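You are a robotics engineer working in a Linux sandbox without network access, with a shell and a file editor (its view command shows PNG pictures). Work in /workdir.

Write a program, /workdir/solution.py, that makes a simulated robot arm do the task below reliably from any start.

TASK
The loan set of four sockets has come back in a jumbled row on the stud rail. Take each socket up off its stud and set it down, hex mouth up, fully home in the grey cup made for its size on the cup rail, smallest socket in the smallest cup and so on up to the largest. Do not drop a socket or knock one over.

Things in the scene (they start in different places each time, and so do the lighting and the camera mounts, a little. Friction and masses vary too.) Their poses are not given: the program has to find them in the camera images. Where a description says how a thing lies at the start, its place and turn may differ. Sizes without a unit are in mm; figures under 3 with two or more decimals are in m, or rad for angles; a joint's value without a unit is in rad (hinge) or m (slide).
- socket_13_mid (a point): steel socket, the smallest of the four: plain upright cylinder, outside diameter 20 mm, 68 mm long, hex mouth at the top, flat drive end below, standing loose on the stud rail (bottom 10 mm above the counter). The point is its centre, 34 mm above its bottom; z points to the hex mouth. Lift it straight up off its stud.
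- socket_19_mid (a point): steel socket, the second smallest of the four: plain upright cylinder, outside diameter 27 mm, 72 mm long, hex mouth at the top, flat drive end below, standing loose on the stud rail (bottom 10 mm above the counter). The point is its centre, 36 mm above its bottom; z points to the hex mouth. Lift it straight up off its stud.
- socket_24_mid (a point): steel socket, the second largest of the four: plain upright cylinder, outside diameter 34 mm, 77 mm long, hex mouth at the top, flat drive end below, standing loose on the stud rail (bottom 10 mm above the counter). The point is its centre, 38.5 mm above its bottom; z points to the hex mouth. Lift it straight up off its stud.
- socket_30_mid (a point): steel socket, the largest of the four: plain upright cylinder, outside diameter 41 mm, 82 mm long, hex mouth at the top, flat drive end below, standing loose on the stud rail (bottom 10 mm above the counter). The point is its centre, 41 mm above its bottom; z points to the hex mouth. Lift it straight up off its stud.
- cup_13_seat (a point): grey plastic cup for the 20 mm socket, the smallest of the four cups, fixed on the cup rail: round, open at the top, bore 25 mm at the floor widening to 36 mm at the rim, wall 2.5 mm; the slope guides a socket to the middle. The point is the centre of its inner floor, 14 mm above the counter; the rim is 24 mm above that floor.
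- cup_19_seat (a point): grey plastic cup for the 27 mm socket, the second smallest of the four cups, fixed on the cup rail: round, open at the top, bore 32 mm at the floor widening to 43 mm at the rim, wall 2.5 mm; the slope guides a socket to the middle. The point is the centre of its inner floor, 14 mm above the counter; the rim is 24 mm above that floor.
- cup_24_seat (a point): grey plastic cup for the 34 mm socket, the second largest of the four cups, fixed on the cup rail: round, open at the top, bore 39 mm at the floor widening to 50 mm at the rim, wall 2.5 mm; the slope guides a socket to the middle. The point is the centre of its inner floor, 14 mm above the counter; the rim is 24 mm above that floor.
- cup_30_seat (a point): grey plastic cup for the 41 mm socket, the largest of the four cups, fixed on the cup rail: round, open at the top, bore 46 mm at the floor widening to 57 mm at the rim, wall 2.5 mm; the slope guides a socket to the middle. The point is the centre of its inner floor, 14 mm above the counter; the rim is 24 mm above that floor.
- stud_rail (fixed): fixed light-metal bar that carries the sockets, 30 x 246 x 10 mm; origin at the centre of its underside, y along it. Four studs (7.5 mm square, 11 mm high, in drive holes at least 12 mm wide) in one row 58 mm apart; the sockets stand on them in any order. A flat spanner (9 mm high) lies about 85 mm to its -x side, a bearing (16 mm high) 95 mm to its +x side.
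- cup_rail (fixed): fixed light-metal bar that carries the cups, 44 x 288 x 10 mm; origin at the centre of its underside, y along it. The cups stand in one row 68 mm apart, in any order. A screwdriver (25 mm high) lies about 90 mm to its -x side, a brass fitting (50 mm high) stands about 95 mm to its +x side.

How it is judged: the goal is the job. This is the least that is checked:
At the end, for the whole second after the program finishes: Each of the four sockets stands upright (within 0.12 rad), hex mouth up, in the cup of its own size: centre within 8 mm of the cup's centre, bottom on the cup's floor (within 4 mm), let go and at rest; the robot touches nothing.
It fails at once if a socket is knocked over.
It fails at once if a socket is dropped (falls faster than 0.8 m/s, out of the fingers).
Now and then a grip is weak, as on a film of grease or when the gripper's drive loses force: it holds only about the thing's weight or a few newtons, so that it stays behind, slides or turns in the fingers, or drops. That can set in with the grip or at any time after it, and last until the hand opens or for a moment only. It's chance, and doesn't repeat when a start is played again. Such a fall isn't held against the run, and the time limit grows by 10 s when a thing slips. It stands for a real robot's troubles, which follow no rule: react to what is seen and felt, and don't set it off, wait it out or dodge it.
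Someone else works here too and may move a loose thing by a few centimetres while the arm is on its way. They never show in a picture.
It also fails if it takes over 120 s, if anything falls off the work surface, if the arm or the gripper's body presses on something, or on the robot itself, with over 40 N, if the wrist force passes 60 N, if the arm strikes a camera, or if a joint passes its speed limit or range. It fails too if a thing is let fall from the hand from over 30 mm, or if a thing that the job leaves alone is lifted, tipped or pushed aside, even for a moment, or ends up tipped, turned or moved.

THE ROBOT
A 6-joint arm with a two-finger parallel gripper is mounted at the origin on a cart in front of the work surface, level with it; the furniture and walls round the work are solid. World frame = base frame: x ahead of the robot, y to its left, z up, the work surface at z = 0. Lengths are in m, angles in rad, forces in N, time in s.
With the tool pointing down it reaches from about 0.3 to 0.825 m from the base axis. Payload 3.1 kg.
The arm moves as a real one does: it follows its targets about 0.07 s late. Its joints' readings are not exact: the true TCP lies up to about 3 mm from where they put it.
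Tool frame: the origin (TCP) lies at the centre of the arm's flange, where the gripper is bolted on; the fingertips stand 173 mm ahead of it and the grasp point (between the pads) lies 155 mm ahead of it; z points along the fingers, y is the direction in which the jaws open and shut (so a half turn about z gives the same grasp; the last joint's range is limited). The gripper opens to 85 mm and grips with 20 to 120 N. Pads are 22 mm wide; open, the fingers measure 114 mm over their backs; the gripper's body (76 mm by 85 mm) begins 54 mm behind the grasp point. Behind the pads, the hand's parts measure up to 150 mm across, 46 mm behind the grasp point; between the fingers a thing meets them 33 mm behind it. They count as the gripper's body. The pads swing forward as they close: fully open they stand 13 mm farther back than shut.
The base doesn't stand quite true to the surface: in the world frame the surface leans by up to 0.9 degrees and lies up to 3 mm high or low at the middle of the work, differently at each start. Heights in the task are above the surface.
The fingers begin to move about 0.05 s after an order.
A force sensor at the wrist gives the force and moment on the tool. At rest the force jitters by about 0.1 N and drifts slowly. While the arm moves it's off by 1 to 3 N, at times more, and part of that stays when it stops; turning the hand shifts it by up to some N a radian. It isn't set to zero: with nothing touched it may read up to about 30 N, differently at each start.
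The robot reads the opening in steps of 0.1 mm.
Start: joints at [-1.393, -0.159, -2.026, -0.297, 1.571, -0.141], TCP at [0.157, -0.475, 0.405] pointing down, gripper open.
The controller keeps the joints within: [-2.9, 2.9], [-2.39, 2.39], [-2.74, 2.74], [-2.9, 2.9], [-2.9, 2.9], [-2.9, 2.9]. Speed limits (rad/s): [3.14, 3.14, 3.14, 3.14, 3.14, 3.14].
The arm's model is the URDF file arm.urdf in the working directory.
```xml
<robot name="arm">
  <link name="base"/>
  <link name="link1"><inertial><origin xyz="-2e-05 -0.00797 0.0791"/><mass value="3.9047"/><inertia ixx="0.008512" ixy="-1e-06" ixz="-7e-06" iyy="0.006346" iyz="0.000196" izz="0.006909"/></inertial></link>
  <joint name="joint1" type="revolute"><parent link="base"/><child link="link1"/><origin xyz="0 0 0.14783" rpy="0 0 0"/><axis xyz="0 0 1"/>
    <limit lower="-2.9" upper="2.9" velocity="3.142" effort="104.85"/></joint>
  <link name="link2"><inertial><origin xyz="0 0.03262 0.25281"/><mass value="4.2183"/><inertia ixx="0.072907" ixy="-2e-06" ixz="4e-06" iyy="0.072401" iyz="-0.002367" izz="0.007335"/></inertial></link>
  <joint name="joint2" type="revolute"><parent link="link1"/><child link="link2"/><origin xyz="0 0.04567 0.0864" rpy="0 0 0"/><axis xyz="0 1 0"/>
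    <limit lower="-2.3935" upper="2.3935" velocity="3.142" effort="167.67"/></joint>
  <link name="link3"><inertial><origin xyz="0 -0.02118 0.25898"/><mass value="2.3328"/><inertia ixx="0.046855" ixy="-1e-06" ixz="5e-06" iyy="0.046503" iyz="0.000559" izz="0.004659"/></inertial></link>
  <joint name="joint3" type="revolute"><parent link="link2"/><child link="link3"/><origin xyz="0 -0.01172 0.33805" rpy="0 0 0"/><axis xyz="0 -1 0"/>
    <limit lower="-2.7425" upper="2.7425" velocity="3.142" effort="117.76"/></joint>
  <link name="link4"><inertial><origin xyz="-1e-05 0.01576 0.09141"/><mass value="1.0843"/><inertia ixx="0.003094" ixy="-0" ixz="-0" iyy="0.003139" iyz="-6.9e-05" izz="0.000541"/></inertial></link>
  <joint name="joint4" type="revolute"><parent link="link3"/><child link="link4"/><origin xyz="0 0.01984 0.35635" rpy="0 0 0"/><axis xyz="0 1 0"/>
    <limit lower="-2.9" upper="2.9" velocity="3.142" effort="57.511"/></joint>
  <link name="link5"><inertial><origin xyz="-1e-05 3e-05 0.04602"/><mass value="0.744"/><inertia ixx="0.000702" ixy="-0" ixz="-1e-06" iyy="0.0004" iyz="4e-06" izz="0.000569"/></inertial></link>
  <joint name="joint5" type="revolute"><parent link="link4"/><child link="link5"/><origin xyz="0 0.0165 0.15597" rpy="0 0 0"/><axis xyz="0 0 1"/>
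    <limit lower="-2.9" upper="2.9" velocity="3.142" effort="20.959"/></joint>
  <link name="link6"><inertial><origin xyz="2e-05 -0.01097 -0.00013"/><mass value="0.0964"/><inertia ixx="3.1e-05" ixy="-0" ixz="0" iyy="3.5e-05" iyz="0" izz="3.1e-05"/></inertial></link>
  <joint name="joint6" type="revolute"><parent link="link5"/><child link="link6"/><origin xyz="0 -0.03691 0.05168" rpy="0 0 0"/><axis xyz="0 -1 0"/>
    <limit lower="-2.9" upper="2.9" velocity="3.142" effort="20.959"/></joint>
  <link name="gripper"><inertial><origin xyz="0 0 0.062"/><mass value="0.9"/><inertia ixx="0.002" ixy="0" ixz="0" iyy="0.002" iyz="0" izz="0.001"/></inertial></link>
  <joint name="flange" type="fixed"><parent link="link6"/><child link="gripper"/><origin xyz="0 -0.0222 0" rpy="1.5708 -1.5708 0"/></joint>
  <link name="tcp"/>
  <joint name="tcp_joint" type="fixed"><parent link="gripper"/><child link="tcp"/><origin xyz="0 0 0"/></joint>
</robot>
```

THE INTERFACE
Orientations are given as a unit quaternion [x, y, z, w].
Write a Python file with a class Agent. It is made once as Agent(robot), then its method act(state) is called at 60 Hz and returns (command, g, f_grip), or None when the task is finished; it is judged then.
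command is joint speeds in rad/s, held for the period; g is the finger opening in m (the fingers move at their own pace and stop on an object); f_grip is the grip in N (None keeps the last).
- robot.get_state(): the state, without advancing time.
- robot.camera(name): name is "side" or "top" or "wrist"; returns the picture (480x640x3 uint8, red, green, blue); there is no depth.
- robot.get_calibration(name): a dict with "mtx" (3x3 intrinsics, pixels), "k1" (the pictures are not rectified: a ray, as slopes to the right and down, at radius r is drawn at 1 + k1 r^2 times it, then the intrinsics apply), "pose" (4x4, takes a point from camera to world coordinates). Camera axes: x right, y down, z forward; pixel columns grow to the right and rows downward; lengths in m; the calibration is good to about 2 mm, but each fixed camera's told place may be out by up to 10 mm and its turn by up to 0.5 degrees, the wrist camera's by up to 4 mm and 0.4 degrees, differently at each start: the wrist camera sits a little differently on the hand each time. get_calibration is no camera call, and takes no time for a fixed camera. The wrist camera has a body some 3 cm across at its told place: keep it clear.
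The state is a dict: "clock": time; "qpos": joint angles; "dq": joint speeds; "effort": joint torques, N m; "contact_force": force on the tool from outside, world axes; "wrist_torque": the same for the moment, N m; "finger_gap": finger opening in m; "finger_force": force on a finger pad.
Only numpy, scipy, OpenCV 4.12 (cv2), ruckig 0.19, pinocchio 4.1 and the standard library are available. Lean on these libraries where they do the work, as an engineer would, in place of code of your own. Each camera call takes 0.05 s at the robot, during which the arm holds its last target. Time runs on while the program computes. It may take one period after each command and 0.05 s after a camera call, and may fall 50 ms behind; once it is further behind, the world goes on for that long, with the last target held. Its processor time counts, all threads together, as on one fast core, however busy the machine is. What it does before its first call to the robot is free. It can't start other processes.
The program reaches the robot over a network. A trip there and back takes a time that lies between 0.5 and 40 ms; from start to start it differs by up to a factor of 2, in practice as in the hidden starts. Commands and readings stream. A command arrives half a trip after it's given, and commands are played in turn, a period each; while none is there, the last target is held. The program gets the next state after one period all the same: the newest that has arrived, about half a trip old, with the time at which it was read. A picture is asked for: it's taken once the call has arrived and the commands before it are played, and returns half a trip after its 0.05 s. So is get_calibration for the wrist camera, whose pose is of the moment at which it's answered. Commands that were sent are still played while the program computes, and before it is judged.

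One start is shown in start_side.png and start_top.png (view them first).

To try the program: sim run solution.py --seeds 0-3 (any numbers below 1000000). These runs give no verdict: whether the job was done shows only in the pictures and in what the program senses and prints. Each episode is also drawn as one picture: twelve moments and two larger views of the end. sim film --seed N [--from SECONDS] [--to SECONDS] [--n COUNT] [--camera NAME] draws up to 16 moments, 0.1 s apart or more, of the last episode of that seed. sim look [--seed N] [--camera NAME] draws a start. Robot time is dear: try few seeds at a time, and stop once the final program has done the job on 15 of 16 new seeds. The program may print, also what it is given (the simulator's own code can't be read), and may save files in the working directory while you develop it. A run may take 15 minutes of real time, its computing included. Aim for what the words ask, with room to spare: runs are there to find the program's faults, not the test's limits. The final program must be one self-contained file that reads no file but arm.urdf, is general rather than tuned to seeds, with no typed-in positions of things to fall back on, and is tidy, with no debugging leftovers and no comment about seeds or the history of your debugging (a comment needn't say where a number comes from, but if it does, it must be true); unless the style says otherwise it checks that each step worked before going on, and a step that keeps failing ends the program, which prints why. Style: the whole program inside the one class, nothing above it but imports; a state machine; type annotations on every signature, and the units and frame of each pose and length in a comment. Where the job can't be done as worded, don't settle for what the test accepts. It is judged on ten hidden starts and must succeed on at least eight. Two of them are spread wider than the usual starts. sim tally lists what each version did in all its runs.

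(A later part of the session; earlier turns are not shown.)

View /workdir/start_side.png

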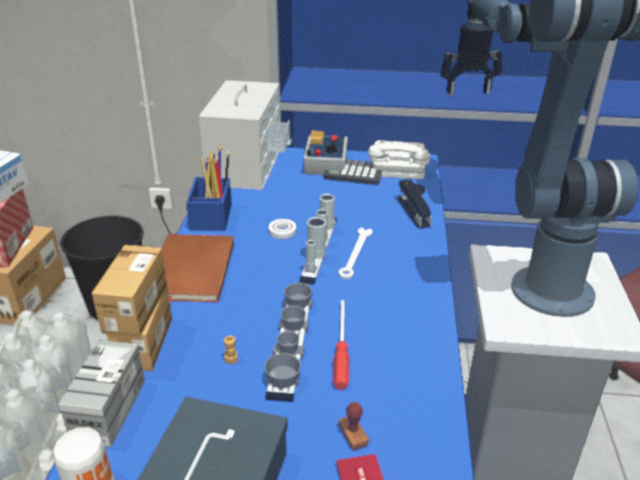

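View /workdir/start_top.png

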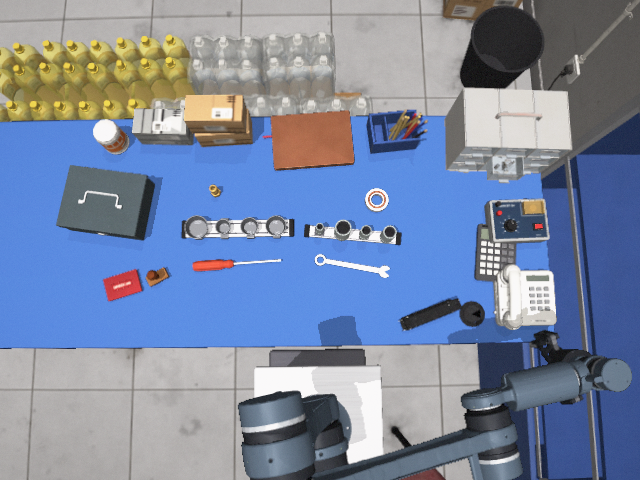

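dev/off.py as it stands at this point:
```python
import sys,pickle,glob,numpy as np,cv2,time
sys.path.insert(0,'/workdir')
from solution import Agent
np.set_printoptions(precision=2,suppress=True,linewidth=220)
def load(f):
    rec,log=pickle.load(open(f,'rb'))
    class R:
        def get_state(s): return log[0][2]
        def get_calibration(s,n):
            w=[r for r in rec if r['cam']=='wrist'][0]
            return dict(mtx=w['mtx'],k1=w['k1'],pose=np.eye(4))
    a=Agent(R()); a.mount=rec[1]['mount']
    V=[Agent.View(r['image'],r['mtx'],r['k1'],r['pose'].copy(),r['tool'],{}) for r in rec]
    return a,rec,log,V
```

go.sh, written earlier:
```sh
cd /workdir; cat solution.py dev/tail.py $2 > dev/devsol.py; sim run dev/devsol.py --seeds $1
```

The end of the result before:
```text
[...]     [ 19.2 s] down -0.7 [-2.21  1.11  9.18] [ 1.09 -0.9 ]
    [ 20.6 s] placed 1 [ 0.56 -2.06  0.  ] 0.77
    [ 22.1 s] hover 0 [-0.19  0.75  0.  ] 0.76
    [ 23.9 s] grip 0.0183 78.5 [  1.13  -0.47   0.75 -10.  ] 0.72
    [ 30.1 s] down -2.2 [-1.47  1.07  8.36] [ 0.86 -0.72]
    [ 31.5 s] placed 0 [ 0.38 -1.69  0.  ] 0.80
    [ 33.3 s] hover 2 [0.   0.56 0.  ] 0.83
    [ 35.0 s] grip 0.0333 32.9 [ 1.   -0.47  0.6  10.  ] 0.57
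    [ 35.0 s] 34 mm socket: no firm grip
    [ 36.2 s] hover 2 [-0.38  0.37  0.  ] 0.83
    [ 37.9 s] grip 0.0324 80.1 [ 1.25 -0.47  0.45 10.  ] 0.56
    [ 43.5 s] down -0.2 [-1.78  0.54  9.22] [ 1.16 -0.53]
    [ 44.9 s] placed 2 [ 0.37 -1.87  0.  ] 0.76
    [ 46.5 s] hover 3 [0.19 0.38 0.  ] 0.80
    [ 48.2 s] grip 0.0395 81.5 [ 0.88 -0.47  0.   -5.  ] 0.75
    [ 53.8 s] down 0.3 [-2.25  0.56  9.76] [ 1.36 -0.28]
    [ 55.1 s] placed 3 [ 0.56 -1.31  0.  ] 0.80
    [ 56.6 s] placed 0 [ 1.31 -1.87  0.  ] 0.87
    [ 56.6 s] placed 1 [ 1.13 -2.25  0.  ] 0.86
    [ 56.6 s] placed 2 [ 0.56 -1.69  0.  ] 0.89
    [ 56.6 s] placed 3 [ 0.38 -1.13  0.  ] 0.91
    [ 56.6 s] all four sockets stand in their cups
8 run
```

```bash
cd /workdir; cat > dev/o7.py <<'E'
from off import *
a,rec,log,V=load(sys.argv[1]);ks=eval(sys.argv[2]);R=[]
for k in ks:
    v=V[k];im=v.image[:,:,::-1].copy();e=np.linalg.norm(a.edge_field(v,.5),axis=2)
    R.append(np.vstack([im,np.dstack([np.clip(e*255,0,255).astype('u1')]*3)]))
cv2.imwrite('m.png',np.hstack(R))
E
python dev/o7.py data/r1972_18528.pk 1,2,3
cat > dev/drop.py <<'E'

Rec = Agent
class Agent(Rec):
    """forces one drop during the traverse"""
    fired=0; t0=None
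    def act(s, st):
        r=super().act(st)
        if r is None: return r
        k=int(abs(s.log[0][2]['contact_force'][1])*1e3)
        if not s.fired and s.nm=='carry' and len(s.placed)==k%2:
            a=s.stud_tops[s.item,:2]; b=s.rims[s.item,:2]
            if np.linalg.norm(s.hand[:2]-a)>(.15+.1*(k//2%7))*np.linalg.norm(b-a):
                s.fired=1; s.t0=st['clock']; print('FORCED DROP',s.item,s.hand)
        if s.t0 and st['clock']<s.t0+.25: return r[0], 2*s.RADIUS[s.item]+.002, r[2]
        return r
E
sh dev/go.sh 30-33 dev/drop.py | grep -v 'printed\|rail \|hover\|grip 0\|down '
```

View /workdir/m.png

```text
seed 30: ran (46.85 s, 1.32 s of it while the program computed)
  peaks (forces smoothed over 0.04 s; joint_speed as a share of its limit): {'wrist_N': 6.44, 'joint_speed': 0.77}
    tag 1097_18804
    [ 10.3 s] cups [3 1 2 0] [0.58 0.61 0.66 0.74]
    [ 10.3 s] sockets [0 1 2 3] [0.87 0.88 0.89 0.87]
    [ 10.3 s] [-0.6 -1.3 -1.7 -2.9  0.6  0.3  2.6 -1.1 -2.3 -0.8] 0.18 1.11
    [ 20.9 s] placed 3 [ 0.94 -0.38  0.  ] 0.85
    FORCED DROP 2 [ 0.48 -0.13  0.17  1.54  0.  ]
    [ 26.5 s] 34 mm socket: lost on the way across
    [ 34.1 s] search 0.456 -0.006 stand [465.25   1.25  70.  ] 0.11 lie [0. 0. 0.] 0.00
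    [ 39.7 s] search 0.464 0.176 stand [494.5  204.5   75.25] 0.21 lie [0. 0. 0.] 0.00
    [ 45.3 s] search 0.478 -0.197 stand [ 476.02 -227.87   82.75] 0.13 lie [0. 0. 0.] 0.00
    [ 45.3 s] giving up in state 'search': the socket is not found, standing or lying clear
seed 31: ran (39.1 s, 1.47 s of it while the program computed)
  peaks (forces smoothed over 0.04 s; joint_speed as a share of its limit): {'wrist_N': 5.78, 'joint_speed': 0.76}
    tag 0325_18804
    [ 10.2 s] cups [0 3 2 1] [0.66 0.7  0.68 0.69]
    [ 10.2 s] sockets [2 3 1 0] [0.77 0.92 0.95 0.96]
    [ 10.2 s] [-3.8  1.9  1.7 -1.2 -3.8 -0.4  0.4  0.7 -0.   2.4] 0.20 0.75
    [ 13.6 s] 41 mm socket: no firm grip
    FORCED DROP 3 [ 0.53 -0.05  0.18  1.44  0.  ]
    [ 19.0 s] 41 mm socket: lost on the way across
    [ 26.3 s] search 0.550 -0.302 stand [ 546.25 -308.     78.  ] 0.12 lie [0. 0. 0.] 0.00
    [ 31.9 s] search 0.608 -0.174 stand [ 604.   -182.25   74.25] 0.11 lie [0. 0. 0.] 0.00
    [ 37.5 s] search 0.567 0.123 stand [540.33 155.    78.75] 0.12 lie [0. 0. 0.] 0.00
    [ 37.5 s] giving up in state 'search': the socket is not found, standing or lying clear
seed 32: ran (45.93 s, 1.43 s of it while the program computed)
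  peaks (forces smoothed over 0.04 s; joint_speed as a share of its limit): {'wrist_N': 7.91, 'joint_speed': 0.74}
    tag 0247_18804
    [ 10.2 s] cups [3 2 1 0] [0.62 0.59 0.69 0.7 ]
    [ 10.2 s] sockets [0 2 3 1] [0.75 0.74 0.85 0.88]
    [ 10.2 s] [-0.8  0.3  1.8 -0.9  2.   1.  -0.2 -2.1  2.7  1.2] 0.16 0.78
    [ 20.1 s] placed 0 [ 0.94 -0.75  0.  ] 0.80
    FORCED DROP 3 [ 0.47 -0.11  0.18  1.64  0.  ]
    [ 25.6 s] 41 mm socket: lost on the way across
    [ 33.1 s] search 0.566 -0.168 stand [ 558.   -172.5    86.25] 0.13 lie [0. 0. 0.] 0.00
    [ 38.7 s] search 0.472 -0.094 stand [ 466.75 -106.25   79.5 ] 0.17 lie [0. 0. 0.] 0.00
    [ 44.4 s] search 0.457 0.075 stand [431.27  47.89  81.75] 0.11 lie [0. 0. 0.] 0.00
    [ 44.4 s] giving up in state 'search': the socket is not found, standing or lying clear
seed 33: ran (46.69 s, 1.38 s of it while the program computed)
  peaks (forces smoothed over 0.04 s; joint_speed as a share of its limit): {'wrist_N': 7.74, 'joint_speed': 0.76}
    tag 3170_18804
    [ 10.2 s] cups [3 2 1 0] [0.64 0.62 0.66 0.69]
    [ 10.2 s] sockets [3 0 2 1] [0.81 0.68 0.7  0.77]
    [ 10.2 s] [-0.4  3.6  0.1 -3.8 -1.7 -0.4  0.5  1.6  0.5 -2.4] 0.16 0.53
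    [ 20.5 s] placed 1 [ 2.44 -0.94  0.  ] 0.66
    [ 24.2 s] HOLD [ 1.38  0.28 -2.55 10.  ] 0.72 0.0396 81.3
    FORCED DROP 3 [ 0.51 -0.05  0.18  1.68  0.  ]
    [ 26.3 s] 41 mm socket: lost on the way across
    [ 33.9 s] search 0.644 -0.008 stand [645.75  -6.25  78.  ] 0.11 lie [0. 0. 0.] 0.00
    [ 39.5 s] search 0.518 -0.164 stand [ 508.5  -208.75   69.75] 0.35 lie [0. 0. 0.] 0.00
    [ 45.2 s] search 0.509 0.121 stand [475.71 133.63  66.  ] 0.13 lie [0. 0. 0.] 0.00
    [ 45.2 s] giving up in state 'search': the socket is not found, standing or lying clear
seed 30 drawn, picture: /workdir/pics/film_28_30.png
seed 31 drawn, picture: /workdir/pics/film_28_31.png
seed 32 drawn, picture: /workdir/pics/film_28_32.png
seed 33 drawn, picture: /workdir/pics/film_28_33.png
4 run
```

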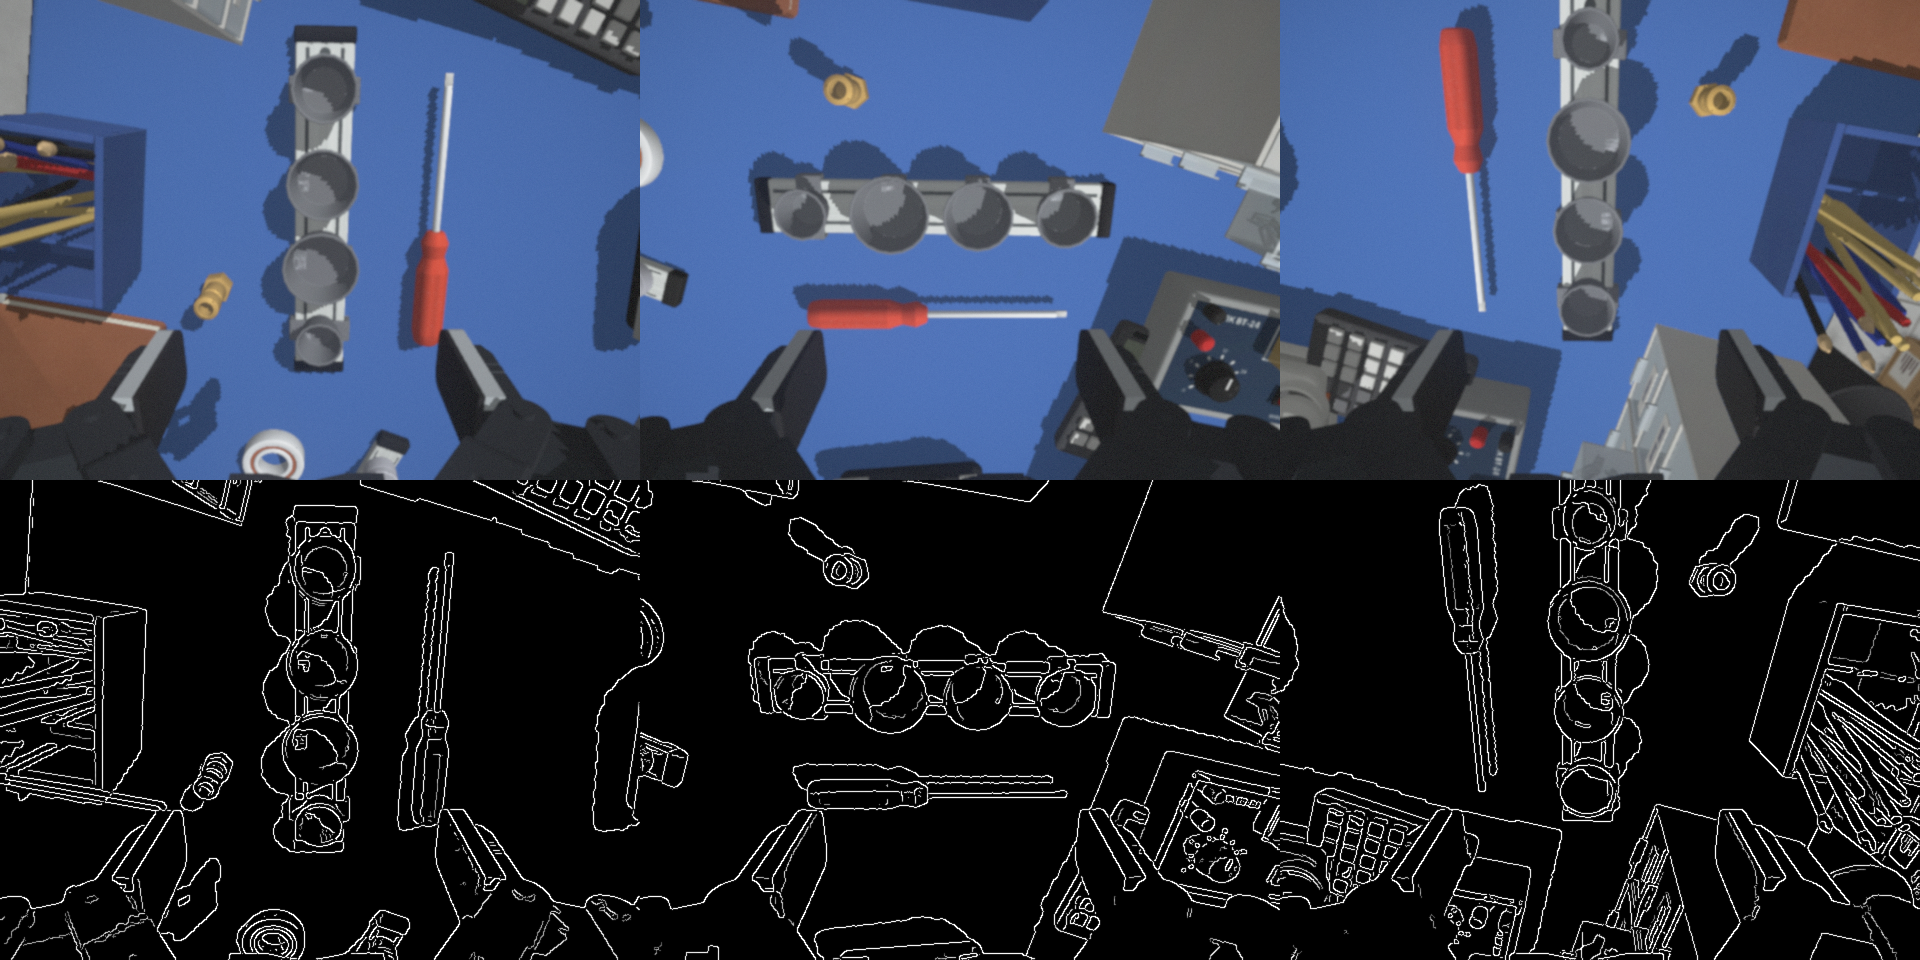

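```bash
cd /workdir; cat > dev/o8.py <<'E'
from off import *
R=[]
for f in sys.argv[1:]:
    a,rec,log,V=load(f);k=[i for i,r in enumerate(rec) if r['cam']=='top'][1]
    p,c=a.plan_view(V[k],.0018);c=np.clip(c,0,255).astype('u1')[::-1,::-1,::-1]
    R.append(np.hstack([cv2.resize(c,(800,480))]+[V[k+j].image[:,:,::-1] for j in(1,2,3)]))
cv2.imwrite('m.png',cv2.resize(np.vstack(R),None,fx=.75,fy=.75,interpolation=cv2.INTER_AREA))
E
python dev/o8.py data/r{1097,0325,0247,3170}_18804.pk
```

View /workdir/m.png

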